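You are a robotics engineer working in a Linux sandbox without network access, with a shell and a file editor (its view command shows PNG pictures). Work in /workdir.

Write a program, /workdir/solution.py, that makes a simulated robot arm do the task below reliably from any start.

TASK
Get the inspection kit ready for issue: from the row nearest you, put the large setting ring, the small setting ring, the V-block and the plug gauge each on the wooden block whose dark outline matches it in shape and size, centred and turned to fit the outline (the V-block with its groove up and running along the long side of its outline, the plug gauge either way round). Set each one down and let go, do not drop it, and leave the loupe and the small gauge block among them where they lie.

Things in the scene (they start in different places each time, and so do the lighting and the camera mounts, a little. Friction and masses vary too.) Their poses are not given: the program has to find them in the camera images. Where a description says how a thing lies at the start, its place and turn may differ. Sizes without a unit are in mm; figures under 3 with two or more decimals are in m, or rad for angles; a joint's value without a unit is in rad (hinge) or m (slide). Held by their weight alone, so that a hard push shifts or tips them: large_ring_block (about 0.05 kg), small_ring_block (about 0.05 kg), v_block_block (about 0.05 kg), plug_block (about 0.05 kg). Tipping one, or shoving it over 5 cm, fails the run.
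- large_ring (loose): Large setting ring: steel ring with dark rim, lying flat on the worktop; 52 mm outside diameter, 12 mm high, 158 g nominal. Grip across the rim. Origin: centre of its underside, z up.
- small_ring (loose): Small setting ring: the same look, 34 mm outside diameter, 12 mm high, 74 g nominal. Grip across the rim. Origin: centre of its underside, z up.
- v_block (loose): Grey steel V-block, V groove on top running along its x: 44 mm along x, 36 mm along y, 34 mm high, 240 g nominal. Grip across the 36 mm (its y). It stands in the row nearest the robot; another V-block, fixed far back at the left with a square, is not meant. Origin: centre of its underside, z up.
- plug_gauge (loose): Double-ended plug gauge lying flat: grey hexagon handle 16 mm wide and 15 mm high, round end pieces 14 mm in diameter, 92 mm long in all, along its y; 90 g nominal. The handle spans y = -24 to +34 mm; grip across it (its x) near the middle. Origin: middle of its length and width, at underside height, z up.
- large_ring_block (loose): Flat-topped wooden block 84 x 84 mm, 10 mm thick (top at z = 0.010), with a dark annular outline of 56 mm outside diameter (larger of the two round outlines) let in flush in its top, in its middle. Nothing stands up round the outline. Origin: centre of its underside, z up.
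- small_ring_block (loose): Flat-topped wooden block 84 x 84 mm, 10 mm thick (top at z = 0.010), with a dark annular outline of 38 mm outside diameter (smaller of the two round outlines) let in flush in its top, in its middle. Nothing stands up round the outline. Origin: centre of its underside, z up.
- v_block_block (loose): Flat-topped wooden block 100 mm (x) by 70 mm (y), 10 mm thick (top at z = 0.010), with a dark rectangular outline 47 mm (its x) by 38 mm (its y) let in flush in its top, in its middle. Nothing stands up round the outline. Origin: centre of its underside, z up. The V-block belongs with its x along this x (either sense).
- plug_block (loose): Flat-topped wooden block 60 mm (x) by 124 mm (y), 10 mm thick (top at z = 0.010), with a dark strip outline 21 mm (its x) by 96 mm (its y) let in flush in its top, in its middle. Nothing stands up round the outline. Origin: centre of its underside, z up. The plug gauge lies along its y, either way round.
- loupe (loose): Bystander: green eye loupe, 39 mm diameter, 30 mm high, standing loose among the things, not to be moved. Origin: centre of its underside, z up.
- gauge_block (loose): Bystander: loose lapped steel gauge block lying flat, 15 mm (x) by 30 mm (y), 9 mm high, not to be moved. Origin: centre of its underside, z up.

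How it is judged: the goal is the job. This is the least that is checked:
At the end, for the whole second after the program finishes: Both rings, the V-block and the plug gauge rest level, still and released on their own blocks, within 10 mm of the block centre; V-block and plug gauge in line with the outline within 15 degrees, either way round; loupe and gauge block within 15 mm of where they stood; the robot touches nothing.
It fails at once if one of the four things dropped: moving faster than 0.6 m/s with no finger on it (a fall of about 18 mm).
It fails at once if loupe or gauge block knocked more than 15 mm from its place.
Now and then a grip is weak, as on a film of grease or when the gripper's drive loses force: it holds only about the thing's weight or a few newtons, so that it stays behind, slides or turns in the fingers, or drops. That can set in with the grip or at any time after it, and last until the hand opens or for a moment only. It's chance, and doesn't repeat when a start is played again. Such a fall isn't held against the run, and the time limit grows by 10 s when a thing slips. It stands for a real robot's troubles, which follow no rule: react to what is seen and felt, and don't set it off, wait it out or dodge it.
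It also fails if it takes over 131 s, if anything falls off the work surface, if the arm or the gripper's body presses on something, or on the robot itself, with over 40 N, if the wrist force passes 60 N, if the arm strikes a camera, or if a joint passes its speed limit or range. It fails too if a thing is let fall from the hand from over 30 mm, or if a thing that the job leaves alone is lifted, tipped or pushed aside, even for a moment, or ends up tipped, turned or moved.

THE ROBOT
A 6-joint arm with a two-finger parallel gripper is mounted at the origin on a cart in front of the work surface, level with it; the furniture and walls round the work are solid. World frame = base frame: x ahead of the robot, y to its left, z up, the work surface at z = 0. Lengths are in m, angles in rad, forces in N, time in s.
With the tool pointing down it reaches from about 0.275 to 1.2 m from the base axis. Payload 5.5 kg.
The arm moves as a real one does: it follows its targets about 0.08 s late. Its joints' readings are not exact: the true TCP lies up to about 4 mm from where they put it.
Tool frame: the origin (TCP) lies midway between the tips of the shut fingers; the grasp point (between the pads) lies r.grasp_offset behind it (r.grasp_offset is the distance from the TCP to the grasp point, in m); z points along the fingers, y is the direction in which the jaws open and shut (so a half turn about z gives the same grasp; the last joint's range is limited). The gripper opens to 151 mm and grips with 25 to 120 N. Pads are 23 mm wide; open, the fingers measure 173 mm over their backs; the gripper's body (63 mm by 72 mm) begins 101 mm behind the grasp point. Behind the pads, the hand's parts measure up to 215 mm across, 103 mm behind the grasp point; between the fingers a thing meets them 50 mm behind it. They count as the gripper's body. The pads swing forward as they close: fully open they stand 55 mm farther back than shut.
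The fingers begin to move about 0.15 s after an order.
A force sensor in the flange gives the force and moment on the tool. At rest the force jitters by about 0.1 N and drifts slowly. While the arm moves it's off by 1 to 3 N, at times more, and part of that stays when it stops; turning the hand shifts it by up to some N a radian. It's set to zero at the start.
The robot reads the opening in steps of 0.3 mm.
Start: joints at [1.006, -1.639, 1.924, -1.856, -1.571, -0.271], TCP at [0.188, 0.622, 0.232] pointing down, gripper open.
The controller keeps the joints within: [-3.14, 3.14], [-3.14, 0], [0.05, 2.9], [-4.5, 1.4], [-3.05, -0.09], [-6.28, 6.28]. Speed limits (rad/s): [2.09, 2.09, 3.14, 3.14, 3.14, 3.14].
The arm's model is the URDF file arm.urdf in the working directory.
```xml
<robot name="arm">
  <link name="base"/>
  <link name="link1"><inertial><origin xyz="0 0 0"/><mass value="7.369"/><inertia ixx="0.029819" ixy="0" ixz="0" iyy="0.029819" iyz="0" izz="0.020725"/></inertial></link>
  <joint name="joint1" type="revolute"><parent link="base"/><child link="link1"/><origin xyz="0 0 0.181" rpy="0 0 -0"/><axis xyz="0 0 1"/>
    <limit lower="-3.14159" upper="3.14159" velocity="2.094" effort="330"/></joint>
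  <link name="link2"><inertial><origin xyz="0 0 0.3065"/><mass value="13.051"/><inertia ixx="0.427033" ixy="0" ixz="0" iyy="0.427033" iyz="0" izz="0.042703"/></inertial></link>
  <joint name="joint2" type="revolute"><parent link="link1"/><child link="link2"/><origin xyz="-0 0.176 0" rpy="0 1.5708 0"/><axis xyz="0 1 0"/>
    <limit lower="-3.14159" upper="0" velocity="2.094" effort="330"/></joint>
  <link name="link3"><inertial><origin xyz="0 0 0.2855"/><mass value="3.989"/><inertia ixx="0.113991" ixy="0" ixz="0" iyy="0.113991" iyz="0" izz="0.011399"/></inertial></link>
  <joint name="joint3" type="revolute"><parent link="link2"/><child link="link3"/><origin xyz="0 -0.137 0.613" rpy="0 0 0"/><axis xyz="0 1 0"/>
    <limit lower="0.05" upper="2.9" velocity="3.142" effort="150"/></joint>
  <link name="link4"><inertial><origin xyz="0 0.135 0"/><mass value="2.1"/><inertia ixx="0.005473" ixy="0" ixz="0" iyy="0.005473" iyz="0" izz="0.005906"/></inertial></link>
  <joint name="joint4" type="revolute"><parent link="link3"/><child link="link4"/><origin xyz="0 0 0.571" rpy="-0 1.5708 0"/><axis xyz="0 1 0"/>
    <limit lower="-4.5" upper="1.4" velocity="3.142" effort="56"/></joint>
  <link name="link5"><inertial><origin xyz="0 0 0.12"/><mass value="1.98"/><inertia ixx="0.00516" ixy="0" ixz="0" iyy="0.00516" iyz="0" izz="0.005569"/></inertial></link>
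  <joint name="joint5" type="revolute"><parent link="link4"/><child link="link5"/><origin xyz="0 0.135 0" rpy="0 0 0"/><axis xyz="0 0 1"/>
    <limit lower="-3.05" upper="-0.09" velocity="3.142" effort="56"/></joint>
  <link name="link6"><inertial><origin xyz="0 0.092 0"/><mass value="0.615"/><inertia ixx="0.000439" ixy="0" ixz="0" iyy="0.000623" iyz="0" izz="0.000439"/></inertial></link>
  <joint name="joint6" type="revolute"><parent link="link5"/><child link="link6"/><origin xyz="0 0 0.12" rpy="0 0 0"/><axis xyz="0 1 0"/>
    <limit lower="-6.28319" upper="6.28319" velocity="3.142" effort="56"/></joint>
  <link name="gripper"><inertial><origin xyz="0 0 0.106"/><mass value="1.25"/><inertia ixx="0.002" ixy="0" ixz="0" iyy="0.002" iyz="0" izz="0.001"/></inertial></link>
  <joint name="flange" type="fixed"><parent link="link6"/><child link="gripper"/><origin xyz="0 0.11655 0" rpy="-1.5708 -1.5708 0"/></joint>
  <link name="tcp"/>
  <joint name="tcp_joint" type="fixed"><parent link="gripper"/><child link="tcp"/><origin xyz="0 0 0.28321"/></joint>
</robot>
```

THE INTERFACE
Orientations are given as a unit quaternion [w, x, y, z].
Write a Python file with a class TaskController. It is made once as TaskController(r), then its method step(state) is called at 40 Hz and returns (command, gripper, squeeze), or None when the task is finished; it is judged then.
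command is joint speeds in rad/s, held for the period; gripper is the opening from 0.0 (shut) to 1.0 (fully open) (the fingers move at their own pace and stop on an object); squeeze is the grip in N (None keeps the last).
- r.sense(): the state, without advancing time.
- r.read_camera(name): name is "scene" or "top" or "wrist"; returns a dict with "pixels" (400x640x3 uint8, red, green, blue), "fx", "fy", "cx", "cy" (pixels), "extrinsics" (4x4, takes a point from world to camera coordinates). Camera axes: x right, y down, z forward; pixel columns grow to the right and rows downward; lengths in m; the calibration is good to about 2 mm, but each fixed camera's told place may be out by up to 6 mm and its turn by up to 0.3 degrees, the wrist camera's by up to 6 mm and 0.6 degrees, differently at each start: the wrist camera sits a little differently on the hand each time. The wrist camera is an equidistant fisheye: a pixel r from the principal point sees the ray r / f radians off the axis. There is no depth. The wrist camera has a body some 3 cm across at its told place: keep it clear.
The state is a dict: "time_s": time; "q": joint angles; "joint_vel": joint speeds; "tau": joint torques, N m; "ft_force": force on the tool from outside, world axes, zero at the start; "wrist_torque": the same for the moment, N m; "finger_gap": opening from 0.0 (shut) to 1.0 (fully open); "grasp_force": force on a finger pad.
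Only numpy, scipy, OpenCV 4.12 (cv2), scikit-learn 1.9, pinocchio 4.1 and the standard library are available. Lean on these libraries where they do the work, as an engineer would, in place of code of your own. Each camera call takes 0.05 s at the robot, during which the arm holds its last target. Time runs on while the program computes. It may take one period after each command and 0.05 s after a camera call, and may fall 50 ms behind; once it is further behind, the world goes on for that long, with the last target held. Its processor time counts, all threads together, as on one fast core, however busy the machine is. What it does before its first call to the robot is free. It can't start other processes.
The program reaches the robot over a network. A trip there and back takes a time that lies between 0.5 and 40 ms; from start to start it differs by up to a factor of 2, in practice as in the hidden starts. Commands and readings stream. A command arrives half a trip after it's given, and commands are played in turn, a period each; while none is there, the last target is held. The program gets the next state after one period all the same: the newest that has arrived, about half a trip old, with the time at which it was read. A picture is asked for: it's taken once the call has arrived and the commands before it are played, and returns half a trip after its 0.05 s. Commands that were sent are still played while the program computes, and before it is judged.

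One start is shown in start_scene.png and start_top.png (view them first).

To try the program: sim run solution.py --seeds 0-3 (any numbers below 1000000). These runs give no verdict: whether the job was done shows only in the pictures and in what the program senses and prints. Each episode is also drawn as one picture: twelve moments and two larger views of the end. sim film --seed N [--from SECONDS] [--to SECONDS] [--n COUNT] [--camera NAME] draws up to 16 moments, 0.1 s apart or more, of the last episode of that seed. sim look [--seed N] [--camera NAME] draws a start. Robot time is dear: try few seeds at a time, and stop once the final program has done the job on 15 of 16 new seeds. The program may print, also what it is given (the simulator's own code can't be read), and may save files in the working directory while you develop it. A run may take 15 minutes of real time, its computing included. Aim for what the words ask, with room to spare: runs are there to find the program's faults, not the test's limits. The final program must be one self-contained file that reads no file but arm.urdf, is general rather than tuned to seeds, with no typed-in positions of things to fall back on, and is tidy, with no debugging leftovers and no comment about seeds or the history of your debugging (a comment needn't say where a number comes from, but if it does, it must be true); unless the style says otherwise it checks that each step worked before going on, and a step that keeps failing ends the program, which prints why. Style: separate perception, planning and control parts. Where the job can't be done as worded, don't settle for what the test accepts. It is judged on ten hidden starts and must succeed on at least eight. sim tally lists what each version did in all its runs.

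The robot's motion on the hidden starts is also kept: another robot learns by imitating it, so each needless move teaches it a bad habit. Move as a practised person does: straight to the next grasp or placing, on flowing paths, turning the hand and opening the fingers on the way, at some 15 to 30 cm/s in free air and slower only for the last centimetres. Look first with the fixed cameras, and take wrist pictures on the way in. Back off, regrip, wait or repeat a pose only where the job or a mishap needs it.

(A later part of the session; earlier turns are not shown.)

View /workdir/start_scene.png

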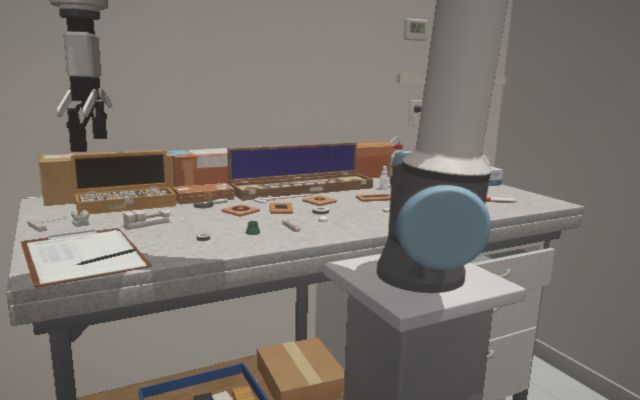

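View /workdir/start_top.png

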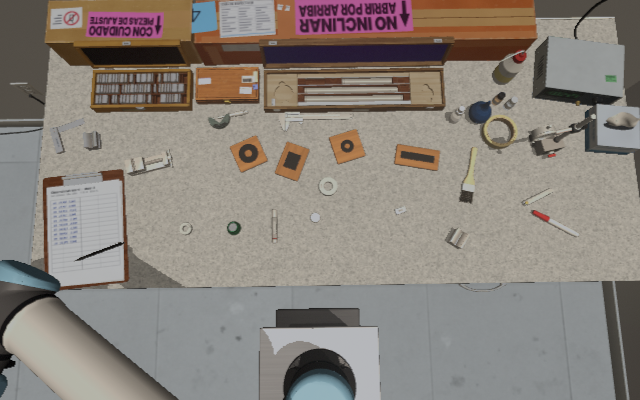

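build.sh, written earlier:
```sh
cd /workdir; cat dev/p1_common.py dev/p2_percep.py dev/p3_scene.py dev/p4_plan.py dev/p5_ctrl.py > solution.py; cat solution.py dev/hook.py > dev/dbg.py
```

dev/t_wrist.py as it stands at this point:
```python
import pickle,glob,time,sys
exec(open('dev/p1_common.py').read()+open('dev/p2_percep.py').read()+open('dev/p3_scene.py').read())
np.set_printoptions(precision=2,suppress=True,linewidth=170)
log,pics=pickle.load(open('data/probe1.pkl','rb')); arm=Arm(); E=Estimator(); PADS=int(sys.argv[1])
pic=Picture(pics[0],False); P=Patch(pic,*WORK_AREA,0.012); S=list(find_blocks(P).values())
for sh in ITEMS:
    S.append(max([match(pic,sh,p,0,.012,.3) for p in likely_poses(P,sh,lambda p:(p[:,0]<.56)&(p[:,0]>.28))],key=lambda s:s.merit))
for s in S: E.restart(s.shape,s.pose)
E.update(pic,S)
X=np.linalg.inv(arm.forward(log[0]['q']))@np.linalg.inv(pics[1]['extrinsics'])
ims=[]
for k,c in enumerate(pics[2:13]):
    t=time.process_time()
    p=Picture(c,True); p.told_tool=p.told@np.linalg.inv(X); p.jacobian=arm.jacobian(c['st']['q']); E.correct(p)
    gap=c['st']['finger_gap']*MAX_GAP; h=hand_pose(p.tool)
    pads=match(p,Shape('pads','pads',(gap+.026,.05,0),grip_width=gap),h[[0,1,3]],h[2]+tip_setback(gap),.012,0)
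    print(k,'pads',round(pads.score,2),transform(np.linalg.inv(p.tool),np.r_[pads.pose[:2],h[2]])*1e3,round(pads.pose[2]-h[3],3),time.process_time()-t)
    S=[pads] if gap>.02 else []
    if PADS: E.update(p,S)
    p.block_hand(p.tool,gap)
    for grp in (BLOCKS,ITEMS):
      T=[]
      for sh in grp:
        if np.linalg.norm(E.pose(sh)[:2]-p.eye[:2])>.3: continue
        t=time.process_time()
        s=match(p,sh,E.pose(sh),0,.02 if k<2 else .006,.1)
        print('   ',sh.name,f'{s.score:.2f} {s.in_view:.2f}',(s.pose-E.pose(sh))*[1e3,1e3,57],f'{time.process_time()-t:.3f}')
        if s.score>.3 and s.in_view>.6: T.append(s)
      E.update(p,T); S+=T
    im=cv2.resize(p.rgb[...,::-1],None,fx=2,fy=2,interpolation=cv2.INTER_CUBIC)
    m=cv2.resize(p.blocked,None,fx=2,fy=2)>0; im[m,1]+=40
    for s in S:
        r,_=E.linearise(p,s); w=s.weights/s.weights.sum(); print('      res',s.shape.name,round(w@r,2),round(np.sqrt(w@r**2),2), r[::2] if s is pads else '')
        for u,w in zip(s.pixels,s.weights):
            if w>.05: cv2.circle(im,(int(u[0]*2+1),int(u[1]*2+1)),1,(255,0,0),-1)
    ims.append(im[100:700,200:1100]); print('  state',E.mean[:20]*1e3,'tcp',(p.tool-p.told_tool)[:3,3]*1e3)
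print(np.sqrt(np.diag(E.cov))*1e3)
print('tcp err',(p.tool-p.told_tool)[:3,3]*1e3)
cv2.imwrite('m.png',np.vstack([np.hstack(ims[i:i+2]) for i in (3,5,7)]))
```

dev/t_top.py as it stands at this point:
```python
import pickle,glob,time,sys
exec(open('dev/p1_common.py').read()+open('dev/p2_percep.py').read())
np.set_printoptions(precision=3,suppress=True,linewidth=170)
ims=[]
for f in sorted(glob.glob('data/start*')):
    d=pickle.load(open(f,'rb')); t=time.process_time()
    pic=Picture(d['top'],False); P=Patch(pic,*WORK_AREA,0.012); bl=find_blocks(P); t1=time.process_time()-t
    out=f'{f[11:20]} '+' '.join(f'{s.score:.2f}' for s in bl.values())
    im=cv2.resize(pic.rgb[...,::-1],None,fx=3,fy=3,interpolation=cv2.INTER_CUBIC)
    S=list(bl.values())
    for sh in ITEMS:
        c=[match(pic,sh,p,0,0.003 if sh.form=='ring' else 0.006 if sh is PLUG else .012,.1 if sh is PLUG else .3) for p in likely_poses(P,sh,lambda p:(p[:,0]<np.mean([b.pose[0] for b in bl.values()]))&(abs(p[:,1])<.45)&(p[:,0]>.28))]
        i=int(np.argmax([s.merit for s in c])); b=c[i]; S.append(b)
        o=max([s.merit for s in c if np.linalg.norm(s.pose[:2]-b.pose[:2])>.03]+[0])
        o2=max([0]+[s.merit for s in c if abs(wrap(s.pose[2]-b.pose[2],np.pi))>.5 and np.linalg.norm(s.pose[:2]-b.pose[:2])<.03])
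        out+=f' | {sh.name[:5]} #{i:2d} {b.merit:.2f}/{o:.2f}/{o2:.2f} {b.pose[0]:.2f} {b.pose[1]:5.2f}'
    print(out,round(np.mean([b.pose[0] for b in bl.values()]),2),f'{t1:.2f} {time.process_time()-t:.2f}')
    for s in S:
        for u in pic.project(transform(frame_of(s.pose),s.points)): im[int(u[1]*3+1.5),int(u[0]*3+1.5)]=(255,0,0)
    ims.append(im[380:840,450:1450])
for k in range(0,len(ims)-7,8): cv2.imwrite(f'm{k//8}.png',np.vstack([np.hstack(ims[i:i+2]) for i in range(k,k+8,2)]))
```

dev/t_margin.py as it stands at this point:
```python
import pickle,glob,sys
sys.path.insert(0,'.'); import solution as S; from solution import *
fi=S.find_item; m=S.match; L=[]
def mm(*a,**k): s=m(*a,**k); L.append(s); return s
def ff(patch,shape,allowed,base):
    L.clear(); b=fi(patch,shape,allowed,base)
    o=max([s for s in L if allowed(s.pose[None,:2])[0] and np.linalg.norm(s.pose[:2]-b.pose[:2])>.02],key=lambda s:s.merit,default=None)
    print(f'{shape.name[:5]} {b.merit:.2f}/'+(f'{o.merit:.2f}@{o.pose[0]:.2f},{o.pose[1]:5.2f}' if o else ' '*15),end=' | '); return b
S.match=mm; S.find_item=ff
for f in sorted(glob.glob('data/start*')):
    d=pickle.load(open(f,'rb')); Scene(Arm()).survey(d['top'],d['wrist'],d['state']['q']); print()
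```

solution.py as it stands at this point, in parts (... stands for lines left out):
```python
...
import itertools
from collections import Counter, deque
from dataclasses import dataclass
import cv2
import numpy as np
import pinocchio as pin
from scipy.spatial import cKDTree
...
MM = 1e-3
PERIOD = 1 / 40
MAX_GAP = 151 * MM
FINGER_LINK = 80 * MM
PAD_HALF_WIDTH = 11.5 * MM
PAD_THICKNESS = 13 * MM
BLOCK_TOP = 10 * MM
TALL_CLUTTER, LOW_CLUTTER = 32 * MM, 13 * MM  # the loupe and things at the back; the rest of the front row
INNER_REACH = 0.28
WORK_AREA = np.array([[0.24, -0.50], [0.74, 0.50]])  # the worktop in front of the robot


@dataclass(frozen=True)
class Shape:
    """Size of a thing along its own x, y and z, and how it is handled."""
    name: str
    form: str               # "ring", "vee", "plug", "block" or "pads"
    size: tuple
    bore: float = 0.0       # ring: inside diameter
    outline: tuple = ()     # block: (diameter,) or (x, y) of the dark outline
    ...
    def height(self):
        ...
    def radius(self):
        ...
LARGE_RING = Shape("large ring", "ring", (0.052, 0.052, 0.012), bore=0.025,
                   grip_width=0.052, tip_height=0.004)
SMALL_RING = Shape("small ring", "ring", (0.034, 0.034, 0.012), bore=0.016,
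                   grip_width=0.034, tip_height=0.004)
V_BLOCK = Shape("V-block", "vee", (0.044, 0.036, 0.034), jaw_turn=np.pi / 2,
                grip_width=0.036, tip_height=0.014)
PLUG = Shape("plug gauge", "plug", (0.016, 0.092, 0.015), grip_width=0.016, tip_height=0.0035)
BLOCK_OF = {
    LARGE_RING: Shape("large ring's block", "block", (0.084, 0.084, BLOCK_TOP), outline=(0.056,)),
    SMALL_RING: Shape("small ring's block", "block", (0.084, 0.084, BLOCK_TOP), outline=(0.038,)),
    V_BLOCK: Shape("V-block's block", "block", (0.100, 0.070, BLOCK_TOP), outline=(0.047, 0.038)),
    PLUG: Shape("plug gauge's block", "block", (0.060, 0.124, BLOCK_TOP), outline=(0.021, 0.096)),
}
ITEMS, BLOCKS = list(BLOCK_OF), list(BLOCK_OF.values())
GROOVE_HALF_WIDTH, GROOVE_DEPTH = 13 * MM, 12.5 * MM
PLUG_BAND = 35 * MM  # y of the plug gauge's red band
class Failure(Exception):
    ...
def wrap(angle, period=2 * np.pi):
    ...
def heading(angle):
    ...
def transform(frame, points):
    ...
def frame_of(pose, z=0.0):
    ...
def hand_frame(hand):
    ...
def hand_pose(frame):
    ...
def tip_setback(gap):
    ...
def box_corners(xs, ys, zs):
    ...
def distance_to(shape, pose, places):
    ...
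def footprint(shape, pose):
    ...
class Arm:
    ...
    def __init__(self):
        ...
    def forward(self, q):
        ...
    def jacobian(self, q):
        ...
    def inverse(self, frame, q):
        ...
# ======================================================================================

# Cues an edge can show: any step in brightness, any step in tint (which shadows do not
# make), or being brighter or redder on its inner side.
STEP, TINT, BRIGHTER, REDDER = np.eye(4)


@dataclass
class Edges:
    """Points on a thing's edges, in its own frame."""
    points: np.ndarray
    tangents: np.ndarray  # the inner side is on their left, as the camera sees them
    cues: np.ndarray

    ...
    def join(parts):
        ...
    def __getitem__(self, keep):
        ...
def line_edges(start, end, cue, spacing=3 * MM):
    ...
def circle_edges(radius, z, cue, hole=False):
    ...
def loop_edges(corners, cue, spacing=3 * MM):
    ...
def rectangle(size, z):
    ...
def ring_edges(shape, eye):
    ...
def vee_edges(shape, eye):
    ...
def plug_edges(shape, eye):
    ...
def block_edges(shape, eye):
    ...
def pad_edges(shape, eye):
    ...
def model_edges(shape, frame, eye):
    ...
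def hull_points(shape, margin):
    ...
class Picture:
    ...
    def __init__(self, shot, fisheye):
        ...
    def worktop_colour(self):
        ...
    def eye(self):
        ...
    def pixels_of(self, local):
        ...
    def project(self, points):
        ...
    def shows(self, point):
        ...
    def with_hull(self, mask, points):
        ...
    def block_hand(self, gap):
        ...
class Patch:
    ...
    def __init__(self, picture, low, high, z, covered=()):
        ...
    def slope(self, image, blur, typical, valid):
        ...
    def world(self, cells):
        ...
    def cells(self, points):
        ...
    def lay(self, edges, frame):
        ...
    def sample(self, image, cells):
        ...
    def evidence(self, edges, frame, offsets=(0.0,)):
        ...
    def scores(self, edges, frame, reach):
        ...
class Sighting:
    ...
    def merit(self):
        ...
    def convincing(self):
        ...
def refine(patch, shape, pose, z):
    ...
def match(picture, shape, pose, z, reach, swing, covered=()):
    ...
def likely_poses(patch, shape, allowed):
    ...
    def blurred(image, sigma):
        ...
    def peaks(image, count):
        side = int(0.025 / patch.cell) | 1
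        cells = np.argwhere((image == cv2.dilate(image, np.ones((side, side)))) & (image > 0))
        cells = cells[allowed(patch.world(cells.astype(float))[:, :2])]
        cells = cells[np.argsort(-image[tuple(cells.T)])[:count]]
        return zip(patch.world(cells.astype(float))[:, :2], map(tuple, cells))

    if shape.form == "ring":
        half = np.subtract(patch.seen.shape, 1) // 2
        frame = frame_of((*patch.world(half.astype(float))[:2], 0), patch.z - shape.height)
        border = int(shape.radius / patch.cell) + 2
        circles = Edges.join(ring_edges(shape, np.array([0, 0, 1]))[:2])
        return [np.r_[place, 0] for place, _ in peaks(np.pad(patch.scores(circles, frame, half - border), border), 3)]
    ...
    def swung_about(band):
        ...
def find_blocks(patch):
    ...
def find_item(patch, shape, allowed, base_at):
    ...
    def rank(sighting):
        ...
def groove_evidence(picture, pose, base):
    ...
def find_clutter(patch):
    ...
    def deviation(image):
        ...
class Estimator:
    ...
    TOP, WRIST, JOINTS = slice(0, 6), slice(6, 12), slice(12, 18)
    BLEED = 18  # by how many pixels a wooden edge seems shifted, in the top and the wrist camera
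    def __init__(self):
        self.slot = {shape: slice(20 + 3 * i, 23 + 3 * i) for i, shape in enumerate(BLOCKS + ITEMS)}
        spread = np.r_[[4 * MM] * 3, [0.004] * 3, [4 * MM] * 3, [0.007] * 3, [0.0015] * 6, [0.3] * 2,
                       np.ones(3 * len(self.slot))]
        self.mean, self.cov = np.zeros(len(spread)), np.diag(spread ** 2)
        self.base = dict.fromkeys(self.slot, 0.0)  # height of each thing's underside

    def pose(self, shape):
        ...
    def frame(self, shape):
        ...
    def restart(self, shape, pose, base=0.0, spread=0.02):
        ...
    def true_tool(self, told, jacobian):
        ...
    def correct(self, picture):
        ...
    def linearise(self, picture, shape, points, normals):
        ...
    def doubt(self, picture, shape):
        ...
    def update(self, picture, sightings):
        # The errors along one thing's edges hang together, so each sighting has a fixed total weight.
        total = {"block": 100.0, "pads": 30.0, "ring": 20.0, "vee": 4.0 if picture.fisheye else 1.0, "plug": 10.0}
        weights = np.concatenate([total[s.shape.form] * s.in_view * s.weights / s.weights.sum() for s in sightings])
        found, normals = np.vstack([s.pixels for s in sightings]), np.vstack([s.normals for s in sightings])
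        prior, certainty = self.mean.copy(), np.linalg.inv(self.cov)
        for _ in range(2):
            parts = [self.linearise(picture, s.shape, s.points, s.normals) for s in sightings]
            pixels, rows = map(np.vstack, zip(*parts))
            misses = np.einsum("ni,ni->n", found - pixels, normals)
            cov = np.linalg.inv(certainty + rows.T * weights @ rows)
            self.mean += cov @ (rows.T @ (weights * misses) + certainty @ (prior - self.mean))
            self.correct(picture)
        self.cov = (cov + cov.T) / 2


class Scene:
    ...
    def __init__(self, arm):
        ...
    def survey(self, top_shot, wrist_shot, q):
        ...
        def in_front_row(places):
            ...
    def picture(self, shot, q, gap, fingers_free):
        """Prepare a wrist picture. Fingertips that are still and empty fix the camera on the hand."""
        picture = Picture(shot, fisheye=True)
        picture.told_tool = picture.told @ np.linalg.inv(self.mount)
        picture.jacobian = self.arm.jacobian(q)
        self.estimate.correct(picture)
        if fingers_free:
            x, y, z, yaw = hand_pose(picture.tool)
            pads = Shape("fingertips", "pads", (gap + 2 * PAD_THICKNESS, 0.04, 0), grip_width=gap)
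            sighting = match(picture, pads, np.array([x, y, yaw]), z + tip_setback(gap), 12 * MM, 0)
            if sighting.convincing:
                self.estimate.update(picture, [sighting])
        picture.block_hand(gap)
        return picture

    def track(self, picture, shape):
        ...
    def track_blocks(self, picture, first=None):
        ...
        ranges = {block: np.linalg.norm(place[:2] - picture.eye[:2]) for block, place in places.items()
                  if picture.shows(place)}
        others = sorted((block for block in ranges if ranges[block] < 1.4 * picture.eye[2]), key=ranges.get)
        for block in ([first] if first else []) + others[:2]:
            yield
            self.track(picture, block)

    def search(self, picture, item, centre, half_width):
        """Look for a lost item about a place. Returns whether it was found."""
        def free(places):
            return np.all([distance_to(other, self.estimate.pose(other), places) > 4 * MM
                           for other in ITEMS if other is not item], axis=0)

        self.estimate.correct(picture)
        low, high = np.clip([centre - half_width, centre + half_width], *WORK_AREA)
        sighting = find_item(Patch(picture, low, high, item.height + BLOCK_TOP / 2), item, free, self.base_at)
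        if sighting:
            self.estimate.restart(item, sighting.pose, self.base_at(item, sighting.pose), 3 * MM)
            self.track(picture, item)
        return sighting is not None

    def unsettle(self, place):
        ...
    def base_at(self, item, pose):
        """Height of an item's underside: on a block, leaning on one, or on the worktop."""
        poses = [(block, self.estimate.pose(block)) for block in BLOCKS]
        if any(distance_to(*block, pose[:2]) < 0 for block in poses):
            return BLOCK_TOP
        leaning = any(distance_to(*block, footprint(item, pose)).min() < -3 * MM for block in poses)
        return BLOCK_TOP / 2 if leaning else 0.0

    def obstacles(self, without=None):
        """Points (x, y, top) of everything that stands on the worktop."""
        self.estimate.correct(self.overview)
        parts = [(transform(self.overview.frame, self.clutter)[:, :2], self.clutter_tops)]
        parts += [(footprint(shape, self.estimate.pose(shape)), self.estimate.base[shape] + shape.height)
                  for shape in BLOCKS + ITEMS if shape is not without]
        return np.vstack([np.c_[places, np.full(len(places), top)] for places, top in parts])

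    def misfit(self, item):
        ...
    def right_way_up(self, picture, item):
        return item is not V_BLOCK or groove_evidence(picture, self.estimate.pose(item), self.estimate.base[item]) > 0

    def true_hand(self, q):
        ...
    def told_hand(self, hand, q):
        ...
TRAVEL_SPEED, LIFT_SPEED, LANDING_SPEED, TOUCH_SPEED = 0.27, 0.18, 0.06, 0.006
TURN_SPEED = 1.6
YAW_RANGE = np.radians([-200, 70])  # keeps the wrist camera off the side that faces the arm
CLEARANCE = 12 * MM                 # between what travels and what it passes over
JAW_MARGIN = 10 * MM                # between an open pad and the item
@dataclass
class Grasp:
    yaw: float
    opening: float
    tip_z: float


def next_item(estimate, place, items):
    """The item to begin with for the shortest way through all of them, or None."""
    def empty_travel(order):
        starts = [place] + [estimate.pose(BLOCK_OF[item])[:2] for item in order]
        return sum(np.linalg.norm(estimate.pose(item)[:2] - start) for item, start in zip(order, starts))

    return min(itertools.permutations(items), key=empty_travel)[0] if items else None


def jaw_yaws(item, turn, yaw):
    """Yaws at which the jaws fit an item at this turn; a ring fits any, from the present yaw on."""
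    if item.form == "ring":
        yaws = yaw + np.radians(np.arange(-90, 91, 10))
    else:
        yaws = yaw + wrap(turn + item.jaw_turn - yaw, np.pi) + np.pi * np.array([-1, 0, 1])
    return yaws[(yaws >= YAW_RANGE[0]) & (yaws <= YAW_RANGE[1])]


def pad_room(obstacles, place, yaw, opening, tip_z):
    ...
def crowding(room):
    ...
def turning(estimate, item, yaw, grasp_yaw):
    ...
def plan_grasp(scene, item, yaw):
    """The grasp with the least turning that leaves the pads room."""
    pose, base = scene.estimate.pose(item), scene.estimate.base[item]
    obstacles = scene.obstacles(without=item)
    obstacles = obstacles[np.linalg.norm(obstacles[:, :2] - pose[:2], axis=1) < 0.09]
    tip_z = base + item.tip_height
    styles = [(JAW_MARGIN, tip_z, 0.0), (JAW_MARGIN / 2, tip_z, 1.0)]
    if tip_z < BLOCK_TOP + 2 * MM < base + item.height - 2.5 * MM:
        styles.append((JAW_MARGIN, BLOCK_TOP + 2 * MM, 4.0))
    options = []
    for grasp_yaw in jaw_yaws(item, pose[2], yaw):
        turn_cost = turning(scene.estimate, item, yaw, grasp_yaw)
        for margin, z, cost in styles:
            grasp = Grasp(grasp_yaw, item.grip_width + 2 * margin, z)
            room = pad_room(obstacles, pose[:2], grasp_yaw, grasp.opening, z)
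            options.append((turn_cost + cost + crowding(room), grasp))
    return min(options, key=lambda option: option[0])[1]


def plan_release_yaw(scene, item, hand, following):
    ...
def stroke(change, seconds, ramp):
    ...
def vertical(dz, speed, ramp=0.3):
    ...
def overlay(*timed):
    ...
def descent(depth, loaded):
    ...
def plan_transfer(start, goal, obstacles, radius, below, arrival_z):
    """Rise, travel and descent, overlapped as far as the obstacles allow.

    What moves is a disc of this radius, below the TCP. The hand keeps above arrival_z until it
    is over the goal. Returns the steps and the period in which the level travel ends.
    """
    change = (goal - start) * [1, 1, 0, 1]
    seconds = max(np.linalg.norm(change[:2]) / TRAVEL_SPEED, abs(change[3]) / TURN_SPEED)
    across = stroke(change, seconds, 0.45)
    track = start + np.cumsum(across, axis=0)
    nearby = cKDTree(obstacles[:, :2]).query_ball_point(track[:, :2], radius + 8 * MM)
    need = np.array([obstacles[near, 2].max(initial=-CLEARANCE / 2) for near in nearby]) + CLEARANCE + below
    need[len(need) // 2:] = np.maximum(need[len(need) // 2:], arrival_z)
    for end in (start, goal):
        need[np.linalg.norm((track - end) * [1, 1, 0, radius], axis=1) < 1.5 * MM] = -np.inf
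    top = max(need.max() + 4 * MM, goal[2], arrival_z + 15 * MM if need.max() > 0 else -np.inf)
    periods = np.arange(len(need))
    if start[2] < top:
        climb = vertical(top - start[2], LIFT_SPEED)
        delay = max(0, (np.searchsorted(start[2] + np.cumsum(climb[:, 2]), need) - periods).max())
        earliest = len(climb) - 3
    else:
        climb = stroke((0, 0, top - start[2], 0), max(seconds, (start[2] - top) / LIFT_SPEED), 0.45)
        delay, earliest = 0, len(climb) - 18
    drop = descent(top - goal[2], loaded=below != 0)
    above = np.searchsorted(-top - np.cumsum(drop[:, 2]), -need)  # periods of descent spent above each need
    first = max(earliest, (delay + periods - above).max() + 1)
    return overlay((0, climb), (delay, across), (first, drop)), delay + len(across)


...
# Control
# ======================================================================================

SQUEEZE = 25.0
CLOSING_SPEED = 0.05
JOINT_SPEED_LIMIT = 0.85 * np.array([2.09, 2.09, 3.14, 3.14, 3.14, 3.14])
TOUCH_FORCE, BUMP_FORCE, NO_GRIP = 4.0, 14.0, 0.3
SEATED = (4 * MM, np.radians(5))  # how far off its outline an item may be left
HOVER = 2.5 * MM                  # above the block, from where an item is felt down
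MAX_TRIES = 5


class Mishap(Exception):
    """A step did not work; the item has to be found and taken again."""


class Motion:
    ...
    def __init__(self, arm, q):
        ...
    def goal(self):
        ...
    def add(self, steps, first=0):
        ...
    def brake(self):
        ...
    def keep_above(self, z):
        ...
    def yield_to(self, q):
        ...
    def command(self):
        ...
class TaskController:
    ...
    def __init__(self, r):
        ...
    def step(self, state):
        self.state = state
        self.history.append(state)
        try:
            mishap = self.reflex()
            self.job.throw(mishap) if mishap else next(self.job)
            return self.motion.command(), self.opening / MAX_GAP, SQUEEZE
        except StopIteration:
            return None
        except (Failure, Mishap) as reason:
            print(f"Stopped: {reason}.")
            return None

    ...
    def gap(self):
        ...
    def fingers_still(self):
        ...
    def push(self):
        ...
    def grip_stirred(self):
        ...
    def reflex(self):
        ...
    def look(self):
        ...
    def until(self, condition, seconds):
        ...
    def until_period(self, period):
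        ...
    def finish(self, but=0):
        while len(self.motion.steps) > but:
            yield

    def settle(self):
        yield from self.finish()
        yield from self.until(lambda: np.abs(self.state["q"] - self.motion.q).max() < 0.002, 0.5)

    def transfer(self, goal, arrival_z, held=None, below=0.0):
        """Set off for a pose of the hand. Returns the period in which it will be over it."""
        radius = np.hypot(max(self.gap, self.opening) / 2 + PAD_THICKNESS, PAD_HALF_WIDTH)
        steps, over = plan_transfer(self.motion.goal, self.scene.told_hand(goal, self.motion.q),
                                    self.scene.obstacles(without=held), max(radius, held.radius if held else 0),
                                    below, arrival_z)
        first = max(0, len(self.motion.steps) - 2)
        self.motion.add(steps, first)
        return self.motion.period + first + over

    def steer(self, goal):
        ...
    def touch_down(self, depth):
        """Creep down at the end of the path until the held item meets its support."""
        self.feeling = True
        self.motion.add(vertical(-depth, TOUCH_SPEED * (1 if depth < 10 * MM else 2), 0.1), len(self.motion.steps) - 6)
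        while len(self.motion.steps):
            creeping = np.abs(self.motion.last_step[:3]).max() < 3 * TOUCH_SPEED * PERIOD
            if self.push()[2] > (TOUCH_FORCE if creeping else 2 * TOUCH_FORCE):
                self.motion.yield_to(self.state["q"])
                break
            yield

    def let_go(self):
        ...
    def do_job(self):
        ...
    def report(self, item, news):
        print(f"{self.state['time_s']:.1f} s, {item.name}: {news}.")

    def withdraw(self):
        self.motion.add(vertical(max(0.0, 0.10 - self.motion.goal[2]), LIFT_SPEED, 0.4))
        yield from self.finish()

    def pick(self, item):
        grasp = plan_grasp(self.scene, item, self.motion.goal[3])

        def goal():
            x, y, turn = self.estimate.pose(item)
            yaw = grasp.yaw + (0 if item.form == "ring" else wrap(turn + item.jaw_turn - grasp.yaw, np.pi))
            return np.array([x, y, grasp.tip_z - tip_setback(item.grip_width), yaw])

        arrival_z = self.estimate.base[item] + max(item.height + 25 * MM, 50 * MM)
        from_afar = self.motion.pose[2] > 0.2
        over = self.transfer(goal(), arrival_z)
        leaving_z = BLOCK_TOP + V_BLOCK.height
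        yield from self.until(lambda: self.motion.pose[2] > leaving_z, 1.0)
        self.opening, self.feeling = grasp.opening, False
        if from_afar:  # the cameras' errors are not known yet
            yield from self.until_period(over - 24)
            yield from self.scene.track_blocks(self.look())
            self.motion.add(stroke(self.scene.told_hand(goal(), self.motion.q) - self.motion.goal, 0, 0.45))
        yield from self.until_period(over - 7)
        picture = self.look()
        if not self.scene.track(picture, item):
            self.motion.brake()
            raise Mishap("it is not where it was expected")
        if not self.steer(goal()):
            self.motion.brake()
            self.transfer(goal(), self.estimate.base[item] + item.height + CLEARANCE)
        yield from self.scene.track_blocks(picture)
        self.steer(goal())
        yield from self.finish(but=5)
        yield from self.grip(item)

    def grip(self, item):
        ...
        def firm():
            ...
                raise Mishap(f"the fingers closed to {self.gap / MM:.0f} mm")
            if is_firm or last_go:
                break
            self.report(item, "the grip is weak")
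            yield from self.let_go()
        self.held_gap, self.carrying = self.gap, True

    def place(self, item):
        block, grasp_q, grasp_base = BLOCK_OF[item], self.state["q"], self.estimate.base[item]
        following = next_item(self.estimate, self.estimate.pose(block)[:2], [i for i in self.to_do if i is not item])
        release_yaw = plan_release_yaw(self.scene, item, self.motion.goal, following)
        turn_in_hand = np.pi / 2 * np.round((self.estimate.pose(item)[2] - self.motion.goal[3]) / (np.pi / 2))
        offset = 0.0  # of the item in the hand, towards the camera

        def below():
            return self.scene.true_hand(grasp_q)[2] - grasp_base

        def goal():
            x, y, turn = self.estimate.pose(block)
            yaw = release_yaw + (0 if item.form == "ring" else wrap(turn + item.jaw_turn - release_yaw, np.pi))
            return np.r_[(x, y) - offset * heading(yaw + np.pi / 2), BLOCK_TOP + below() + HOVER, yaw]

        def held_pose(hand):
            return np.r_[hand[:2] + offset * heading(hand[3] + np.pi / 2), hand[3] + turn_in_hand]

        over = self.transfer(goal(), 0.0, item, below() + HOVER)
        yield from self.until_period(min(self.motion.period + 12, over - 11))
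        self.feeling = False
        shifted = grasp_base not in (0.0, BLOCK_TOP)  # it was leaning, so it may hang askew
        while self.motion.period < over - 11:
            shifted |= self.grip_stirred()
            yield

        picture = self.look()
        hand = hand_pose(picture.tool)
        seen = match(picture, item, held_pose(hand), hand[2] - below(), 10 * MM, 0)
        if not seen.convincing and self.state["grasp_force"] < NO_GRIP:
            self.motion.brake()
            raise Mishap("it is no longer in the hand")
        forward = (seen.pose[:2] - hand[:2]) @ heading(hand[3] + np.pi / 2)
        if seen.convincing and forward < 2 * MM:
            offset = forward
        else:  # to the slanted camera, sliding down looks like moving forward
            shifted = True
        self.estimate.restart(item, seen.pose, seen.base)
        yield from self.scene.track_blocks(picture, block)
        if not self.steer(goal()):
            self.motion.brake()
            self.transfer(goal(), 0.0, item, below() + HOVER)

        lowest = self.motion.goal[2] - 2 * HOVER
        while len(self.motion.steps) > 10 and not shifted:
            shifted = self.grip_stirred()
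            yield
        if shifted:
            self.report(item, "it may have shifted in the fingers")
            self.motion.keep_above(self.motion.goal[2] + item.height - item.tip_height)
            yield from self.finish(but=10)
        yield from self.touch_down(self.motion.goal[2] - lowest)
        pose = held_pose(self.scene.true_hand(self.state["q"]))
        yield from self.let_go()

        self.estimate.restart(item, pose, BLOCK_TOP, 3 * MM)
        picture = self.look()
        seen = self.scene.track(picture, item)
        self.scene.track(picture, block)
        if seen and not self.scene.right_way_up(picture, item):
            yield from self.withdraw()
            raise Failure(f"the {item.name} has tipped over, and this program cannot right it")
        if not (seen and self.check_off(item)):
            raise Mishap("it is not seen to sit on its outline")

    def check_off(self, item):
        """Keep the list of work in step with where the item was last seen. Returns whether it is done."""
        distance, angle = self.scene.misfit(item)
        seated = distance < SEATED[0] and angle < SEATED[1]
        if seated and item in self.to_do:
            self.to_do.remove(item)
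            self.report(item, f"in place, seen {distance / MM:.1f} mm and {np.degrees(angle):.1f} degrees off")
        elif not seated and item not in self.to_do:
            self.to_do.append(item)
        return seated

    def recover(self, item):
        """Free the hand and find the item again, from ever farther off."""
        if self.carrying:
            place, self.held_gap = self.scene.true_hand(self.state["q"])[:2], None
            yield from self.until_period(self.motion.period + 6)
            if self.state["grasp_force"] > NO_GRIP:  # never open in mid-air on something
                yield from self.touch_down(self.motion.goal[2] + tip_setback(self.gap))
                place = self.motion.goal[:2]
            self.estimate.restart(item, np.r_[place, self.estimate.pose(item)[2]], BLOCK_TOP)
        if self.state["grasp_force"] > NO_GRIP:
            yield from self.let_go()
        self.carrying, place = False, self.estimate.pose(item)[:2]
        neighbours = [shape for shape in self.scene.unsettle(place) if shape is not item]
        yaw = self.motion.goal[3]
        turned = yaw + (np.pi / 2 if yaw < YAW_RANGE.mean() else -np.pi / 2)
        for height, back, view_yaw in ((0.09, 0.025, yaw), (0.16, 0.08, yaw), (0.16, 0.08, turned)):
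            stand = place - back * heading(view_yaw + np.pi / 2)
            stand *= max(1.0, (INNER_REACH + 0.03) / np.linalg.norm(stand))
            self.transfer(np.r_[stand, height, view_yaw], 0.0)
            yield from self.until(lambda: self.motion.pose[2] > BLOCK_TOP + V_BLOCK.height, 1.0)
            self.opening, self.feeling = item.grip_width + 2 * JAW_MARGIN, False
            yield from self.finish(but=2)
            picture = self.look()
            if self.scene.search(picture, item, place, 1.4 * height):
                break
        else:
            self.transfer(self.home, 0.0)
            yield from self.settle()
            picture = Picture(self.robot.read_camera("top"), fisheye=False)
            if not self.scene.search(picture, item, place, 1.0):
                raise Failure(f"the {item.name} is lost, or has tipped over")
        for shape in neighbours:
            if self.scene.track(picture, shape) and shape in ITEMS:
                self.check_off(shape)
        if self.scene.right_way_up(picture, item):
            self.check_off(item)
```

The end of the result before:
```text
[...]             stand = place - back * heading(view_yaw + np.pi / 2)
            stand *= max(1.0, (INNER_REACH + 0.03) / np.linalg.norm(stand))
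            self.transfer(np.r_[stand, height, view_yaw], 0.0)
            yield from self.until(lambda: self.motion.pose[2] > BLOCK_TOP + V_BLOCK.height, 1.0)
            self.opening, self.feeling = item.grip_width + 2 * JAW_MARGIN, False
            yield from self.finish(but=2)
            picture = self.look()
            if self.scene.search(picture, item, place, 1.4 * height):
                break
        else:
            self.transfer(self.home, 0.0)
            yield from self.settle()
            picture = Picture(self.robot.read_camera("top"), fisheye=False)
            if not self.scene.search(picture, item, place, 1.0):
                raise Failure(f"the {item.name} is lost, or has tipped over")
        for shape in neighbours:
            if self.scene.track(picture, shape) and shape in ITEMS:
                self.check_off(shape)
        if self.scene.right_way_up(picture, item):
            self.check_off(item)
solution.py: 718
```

```bash
cd /workdir; python3 - <<'E'
s=open('dev/p3_scene.py').read()
s=s.replace('''        total = {"block": 100.0, "pads": 30.0, "ring": 20.0, "vee": 4.0 if picture.fisheye else 1.0, "plug": 10.0}''','''        total = {"block": 100, "pads": 30, "ring": 20, "plug": 10, "vee": 4 if picture.fisheye else 1}''')
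a=s.index("        def free(places):"); b=s.index("        self.estimate.correct(picture)\n        low")
s=s[:a]+'''        clutter = cKDTree(self.clutter_places())

        def free(places):
            room = [distance_to(other, self.estimate.pose(other), places) for other in ITEMS if other is not item]
            return np.min(room + [clutter.query(places)[0]], axis=0) > 4 * MM

'''+s[b:]
s=s.replace('''    def obstacles(self''','''    def clutter_places(self):
        self.estimate.correct(self.overview)
        return transform(self.overview.frame, self.clutter)[:, :2]

    def obstacles(self''').replace('''        self.estimate.correct(self.overview)
        parts = [(transform(self.overview.frame, self.clutter)[:, :2], self.clutter_tops)]''','''        parts = [(self.clutter_places(), self.clutter_tops)]''')
s=s.replace('''    def search(self''','''    def see_held(self, picture, item, pose, base):
        """How far towards the camera a held item seems to be from its expected pose; None if unseen."""
        sighting = match(picture, item, pose, base, 10 * MM, 0)
        self.estimate.restart(item, sighting.pose if sighting.convincing else pose, base)
        return (sighting.pose[:2] - pose[:2]) @ picture.tool[:2, 0] if sighting.convincing else None

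    def search(self''')
s=s.replace('''        return item is not V_BLOCK or groove_evidence(picture, self.estimate.pose(item), self.estimate.base[item]) > 0''','''        if item is not V_BLOCK:
            return True
        return groove_evidence(picture, self.estimate.pose(item), self.estimate.base[item]) > 0''')
s=s.replace('''        self.slot = {shape''','''        self.slot = {shape''')
open('dev/p3_scene.py','w').write(s)

s=open('dev/p4_plan.py').read()
a=s.index("@dataclass\nclass Grasp"); b=s.index("def next_item")
s=s[:a].rstrip()+'''
HOVER = 2.5 * MM                    # above the block, from where an item is felt down


def aligned_yaw(item, turn, yaw):
    """The yaw nearest to this one at which the jaws fit an item at this turn."""
    return yaw if item.form == "ring" else yaw + wrap(turn + item.jaw_turn - yaw, np.pi)


@dataclass
class Grasp:
    item: Shape
    yaw: float
    opening: float
    tip_z: float

    def goal(self, estimate):
        x, y, turn = estimate.pose(self.item)
        z = self.tip_z - tip_setback(self.item.grip_width)
        return np.array([x, y, z, aligned_yaw(self.item, turn, self.yaw)])


class Load:
    """How an item gripped at the joints q sits in the hand, and where the hand must take it."""

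    def __init__(self, scene, item, q, release_yaw):
        self.scene, self.item, self.q, self.release_yaw = scene, item, q, release_yaw
        self.base = scene.estimate.base[item]
        quarters = (scene.estimate.pose(item)[2] - scene.true_hand(q)[3]) / (np.pi / 2)
        self.turn = np.round(quarters) * np.pi / 2  # the pads square it up
        self.offset = 0.0  # from the TCP towards the camera

    @property
    def below(self):
        """Depth of the item's underside below the TCP."""
        return self.scene.true_hand(self.q)[2] - self.base

    def pose(self, hand):
        return np.r_[hand[:2] + self.offset * heading(hand[3] + np.pi / 2), hand[3] + self.turn]

    def goal(self):
        x, y, turn = self.scene.estimate.pose(BLOCK_OF[self.item])
        yaw = aligned_yaw(self.item, turn, self.release_yaw)
        return np.r_[(x, y) - self.offset * heading(yaw + np.pi / 2), BLOCK_TOP + self.below + HOVER, yaw]


'''+s[b:]
s=s.replace("yaws = yaw + wrap(turn + item.jaw_turn - yaw, np.pi) + np.pi","yaws = aligned_yaw(item, turn, yaw) + np.pi").replace("Grasp(grasp_yaw,","Grasp(item, grasp_yaw,")
s=s.replace('''    across = stroke(change, seconds, 0.45)
    track = start + np.cumsum(across, axis=0)
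''','''    track = start + np.cumsum(stroke(change, seconds, 0.45), axis=0)
    nearest = min(INNER_REACH + 0.02, np.linalg.norm(start[:2]), np.linalg.norm(goal[:2]))
    track[:, :2] *= np.maximum(1, nearest / np.linalg.norm(track[:, :2], axis=1, keepdims=True))
    across = np.diff(track, axis=0, prepend=[start])
''')
s=s.replace("    styles = [","    # Jaw margin, tip height and extra cost: as usual, opened less, or with the tips above a block.\n    styles = [")
s=s.replace("    nearby = cKDTree","\n    # The height that the TCP needs in each period of the level travel.\n    nearby = cKDTree").replace("    top = max(need.max()","\n    top = max(need.max()")
open('dev/p4_plan.py','w').write(s)

s=open('dev/p5_ctrl.py').read()
s=s.replace("HOVER = 2.5 * MM                  # above the block, from where an item is felt down\n","ABOVE_ALL = BLOCK_TOP + V_BLOCK.height  # from here up the fingers may change their opening\n").replace("SEATED = (4 * MM, np.radians(5))  #","SEATED = (4 * MM, np.radians(5))        #")
s=s.replace("            self.job.throw(mishap) if mishap else next(self.job)\n","            if mishap:\n                self.job.throw(mishap)\n            else:\n                next(self.job)\n")
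a=s.index("    def transfer("); b=s.index("    def steer")
s=s[:a]+'''    def transfer(self, goal, arrival_z=0.0, load=None):
        """Set off for a pose of the hand. Returns the period in which it will be over it."""
        radius = np.hypot(max(self.gap, self.opening) / 2 + PAD_THICKNESS, PAD_HALF_WIDTH)
        held, below = None, 0.0
        if load:
            held, below, radius = load.item, load.below + HOVER, max(radius, load.item.radius)
        steps, over = plan_transfer(self.motion.goal, self.scene.told_hand(goal, self.motion.q),
                                    self.scene.obstacles(without=held), radius, below, arrival_z)
        first = max(0, len(self.motion.steps) - 2)
        self.motion.add(steps, first)
        return self.motion.period + first + over

    def open_on_the_way(self, opening):
        yield from self.until(lambda: self.motion.pose[2] > ABOVE_ALL, 1.0)
        self.opening, self.feeling = opening, False

'''+s[b:]
s=s.replace('''        """Creep down at the end of the path until the held item meets its support."""''','''        """Creep down from the end of the path until the held item meets its support.

        In a weak grip the item gives way instead of pushing back, so the depth is limited.
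        """''')
s=s.replace("        self.motion.add(vertical(-depth, TOUCH_SPEED * (1 if depth < 10 * MM else 2), 0.1), len(self.motion.steps) - 6)","        speed = TOUCH_SPEED * (1 if depth < 10 * MM else 2)\n        self.motion.add(vertical(-depth, speed, 0.1), len(self.motion.steps) - 6)")
a=s.index("    def pick("); b=s.index("    def grip(")
s=s[:a]+'''    def pick(self, item):
        """Go to the item, correcting the aim by wrist pictures on the way in, and grip it."""
        grasp, base = plan_grasp(self.scene, item, self.motion.goal[3]), self.estimate.base[item]
        from_afar = self.motion.pose[2] > 0.2
        over = self.transfer(grasp.goal(self.estimate), base + max(item.height + 25 * MM, 50 * MM))
        yield from self.open_on_the_way(grasp.opening)
        if from_afar:  # an early picture takes out most of the cameras' errors
            yield from self.until_period(over - 24)
            yield from self.scene.track_blocks(self.look())
            goal = self.scene.told_hand(grasp.goal(self.estimate), self.motion.q)
            self.motion.add(stroke(goal - self.motion.goal, 0, 0.45))
        yield from self.until_period(over - 7)
        picture = self.look()
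        if not self.scene.track(picture, item):
            self.motion.brake()
            raise Mishap("it is not where it was expected")
        if not self.steer(grasp.goal(self.estimate)):
            self.motion.brake()
            self.transfer(grasp.goal(self.estimate), base + item.height + CLEARANCE)
        yield from self.scene.track_blocks(picture)
        self.steer(grasp.goal(self.estimate))
        yield from self.finish(but=5)
        yield from self.grip(item)

'''+s[b:]
a=s.index("    def place("); b=s.index("    def check_off(")
s=s[:a]+'''    def place(self, item):
        block = BLOCK_OF[item]
        rest = [other for other in self.to_do if other is not item]
        following = next_item(self.estimate, self.estimate.pose(block)[:2], rest)
        load = Load(self.scene, item, self.state["q"], plan_release_yaw(self.scene, item, self.motion.goal, following))
        shifted = yield from self.carry(load)
        yield from self.set_down(load, shifted)

        picture = self.look()
        seen = self.scene.track(picture, item)
        self.scene.track(picture, block)
        if seen and not self.scene.right_way_up(picture, item):
            yield from self.withdraw()
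            raise Failure(f"the {item.name} has tipped over, and this program cannot right it")
        if not (seen and self.check_off(item)):
            raise Mishap("it is not seen to sit on its outline")

    def carry(self, load):
        """Take the load towards its block, looking at both on the way in. Returns whether it shifted."""
        look_at = self.transfer(load.goal(), load=load) - 11
        yield from self.until_period(min(self.motion.period + 12, look_at))
        self.feeling = False
        shifted = load.base not in (0.0, BLOCK_TOP)  # it was leaning, so it may hang askew
        while self.motion.period < look_at:
            shifted |= self.grip_stirred()
            yield
        picture = self.look()
        hand = hand_pose(picture.tool)
        forward = self.scene.see_held(picture, load.item, load.pose(hand), hand[2] - load.below)
        if forward is None and self.state["grasp_force"] < NO_GRIP:
            self.motion.brake()
            raise Mishap("it is no longer in the hand")
        if forward is None or forward > 2 * MM:  # to the slanted camera, sliding down looks like moving forward
            shifted = True
        else:
            load.offset = forward
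        yield from self.scene.track_blocks(picture, BLOCK_OF[load.item])
        if not self.steer(load.goal()):
            self.motion.brake()
            self.transfer(load.goal(), load=load)
        return shifted

    def set_down(self, load, shifted):
        """Land the load and let go. One that has shifted may hang low, and is felt down from higher up."""
        item, lowest = load.item, self.motion.goal[2] - 2 * HOVER
        while len(self.motion.steps) > 10 and not shifted:
            shifted = self.grip_stirred()
            yield
        if shifted:
            self.report(item, "it may have shifted in the fingers")
            self.motion.keep_above(self.motion.goal[2] + item.height - item.tip_height)
            yield from self.finish(but=10)
        yield from self.touch_down(self.motion.goal[2] - lowest)
        self.estimate.restart(item, load.pose(self.scene.true_hand(self.state["q"])), BLOCK_TOP, 3 * MM)
        yield from self.let_go()

'''+s[b:]
s=s.replace('''view_yaw], 0.0)
            yield from self.until(lambda: self.motion.pose[2] > BLOCK_TOP + V_BLOCK.height, 1.0)
            self.opening, self.feeling = item.grip_width + 2 * JAW_MARGIN, False
''','''view_yaw])
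            yield from self.open_on_the_way(item.grip_width + 2 * JAW_MARGIN)
''').replace("self.transfer(self.home, 0.0)","self.transfer(self.home)")
open('dev/p5_ctrl.py','w').write(s)
s=open('dev/p2_percep.py').read()
s=s.replace("        return [np.r_[place, 0] for place, _ in peaks(np.pad(patch.scores(circles, frame, half - border), border), 3)]","        scores = np.pad(patch.scores(circles, frame, half - border), border)\n        return [np.r_[place, 0] for place, _ in peaks(scores, 3)]")
open('dev/p2_percep.py','w').write(s)
E
sh dev/build.sh; awk 'length>120{print FILENAME": "FNR": "$0}' solution.py
python3 - <<'E'
import pickle,glob,sys
sys.path.insert(0,'.'); from solution import *
bad=0
for f in sorted(glob.glob('data/start*')):
    d=pickle.load(open(f,'rb')); sc=Scene(Arm()); sc.survey(d['top'],d['wrist'],d['state']['q'])
    for i in ITEMS:
        p=sc.estimate.pose(i); pic=Picture(d['top'],False); ok=sc.search(pic,i,p[:2]+.1,1.0); e=np.linalg.norm(sc.estimate.pose(i)[:2]-p[:2]); sc.right_way_up(pic,i)
        if not ok or e>.006: print(f,i.name,ok,e,sc.estimate.pose(i)); sc.estimate.restart(i,p)
print('top fallback done')
E
sed 's/^DROP=False/DROP=True/' dev/dbg.py > dev/drop.py; sim run dev/drop.py --seeds 8,9
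```

```text
solution.py: 719:             return (room > min(shape.size[:2]) / 2 + 5 * MM) & (places[:, 0] > INNER_REACH) & (places[:, 0] < back_row - 0.03)
data/start_102257843.pkl V-block True 0.424932291128262 [0.72844858 0.01006646 1.50697789]
data/start_92400391.pkl V-block True 0.5836570087086262 [ 0.62160092 -0.4868888   1.11215467]
data/start_92788708.pkl V-block True 0.4986524824452283 [0.60151622 0.46074461 1.8085142 ]
data/start_98993349.pkl V-block True 0.0062045378790345435 [ 0.41213742 -0.40669021  2.09643154]
top fallback done
seed 8: ran (30.71 s, 0.25 s of it while the program computed)
  peaks (forces smoothed over 0.04 s; joint_speed as a share of its limit): {'wrist_N': 48.77, 'joint_speed': 0.3}
  printed:
      forced drop 4.8 [ 0.516 -0.113  0.056 -0.029]
    5.2 s, plug gauge: it slipped out of the fingers.
    7.2 s, plug gauge: the hand bumped into something.
    9.7 s, plug gauge: the hand bumped into something.
    12.1 s, plug gauge: the hand bumped into something.
    15.3 s, plug gauge: it may have shifted in the fingers.
    16.8 s, plug gauge: in place, seen 1.1 mm and 3.5 degrees off.
      forced drop 19.4 [ 0.461 -0.35   0.043  0.219]
    19.7 s, small ring: it slipped out of the fingers.
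    21.9 s, small ring: the hand bumped into something.
    24.4 s, small ring: the hand bumped into something.
    26.9 s, small ring: the hand bumped into something.
    29.4 s, small ring: the hand bumped into something.
    Stopped: the small ring is not in place after 5 tries.
    log 102736315
seed 9: ran (35.38 s, 0.33 s of it while the program computed)
  peaks (forces smoothed over 0.04 s; joint_speed as a share of its limit): {'wrist_N': 57.58, 'joint_speed': 0.28}
  printed:
      forced drop 3.8 [ 0.472  0.195  0.052 -0.197]
    4.2 s, large ring: it slipped out of the fingers.
    9.7 s, large ring: in place, seen 1.9 mm and 0.0 degrees off.
      forced drop 12.3 [ 0.447 -0.254  0.035  0.268]
    12.6 s, plug gauge: it slipped out of the fingers.
    17.6 s, plug gauge: in place, seen 0.4 mm and 0.0 degrees off.
      forced drop 20.7 [ 0.587 -0.085  0.031  0.674]
    20.9 s, small ring: it may have shifted in the fingers.
    21.1 s, small ring: it slipped out of the fingers.
    25.4 s, small ring: in place, seen 0.1 mm and 0.0 degrees off.
      forced drop 28.3 [0.494 0.165 0.063 1.058]
    28.7 s, V-block: it slipped out of the fingers.
    33.2 s, V-block: in place, seen 0.5 mm and 0.3 degrees off.
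    The kit is ready.
    log 101768714
seed 8 drawn, picture: /workdir/pics/film_51_8.png
seed 9 drawn, picture: /workdir/pics/film_51_9.png
2 run
```

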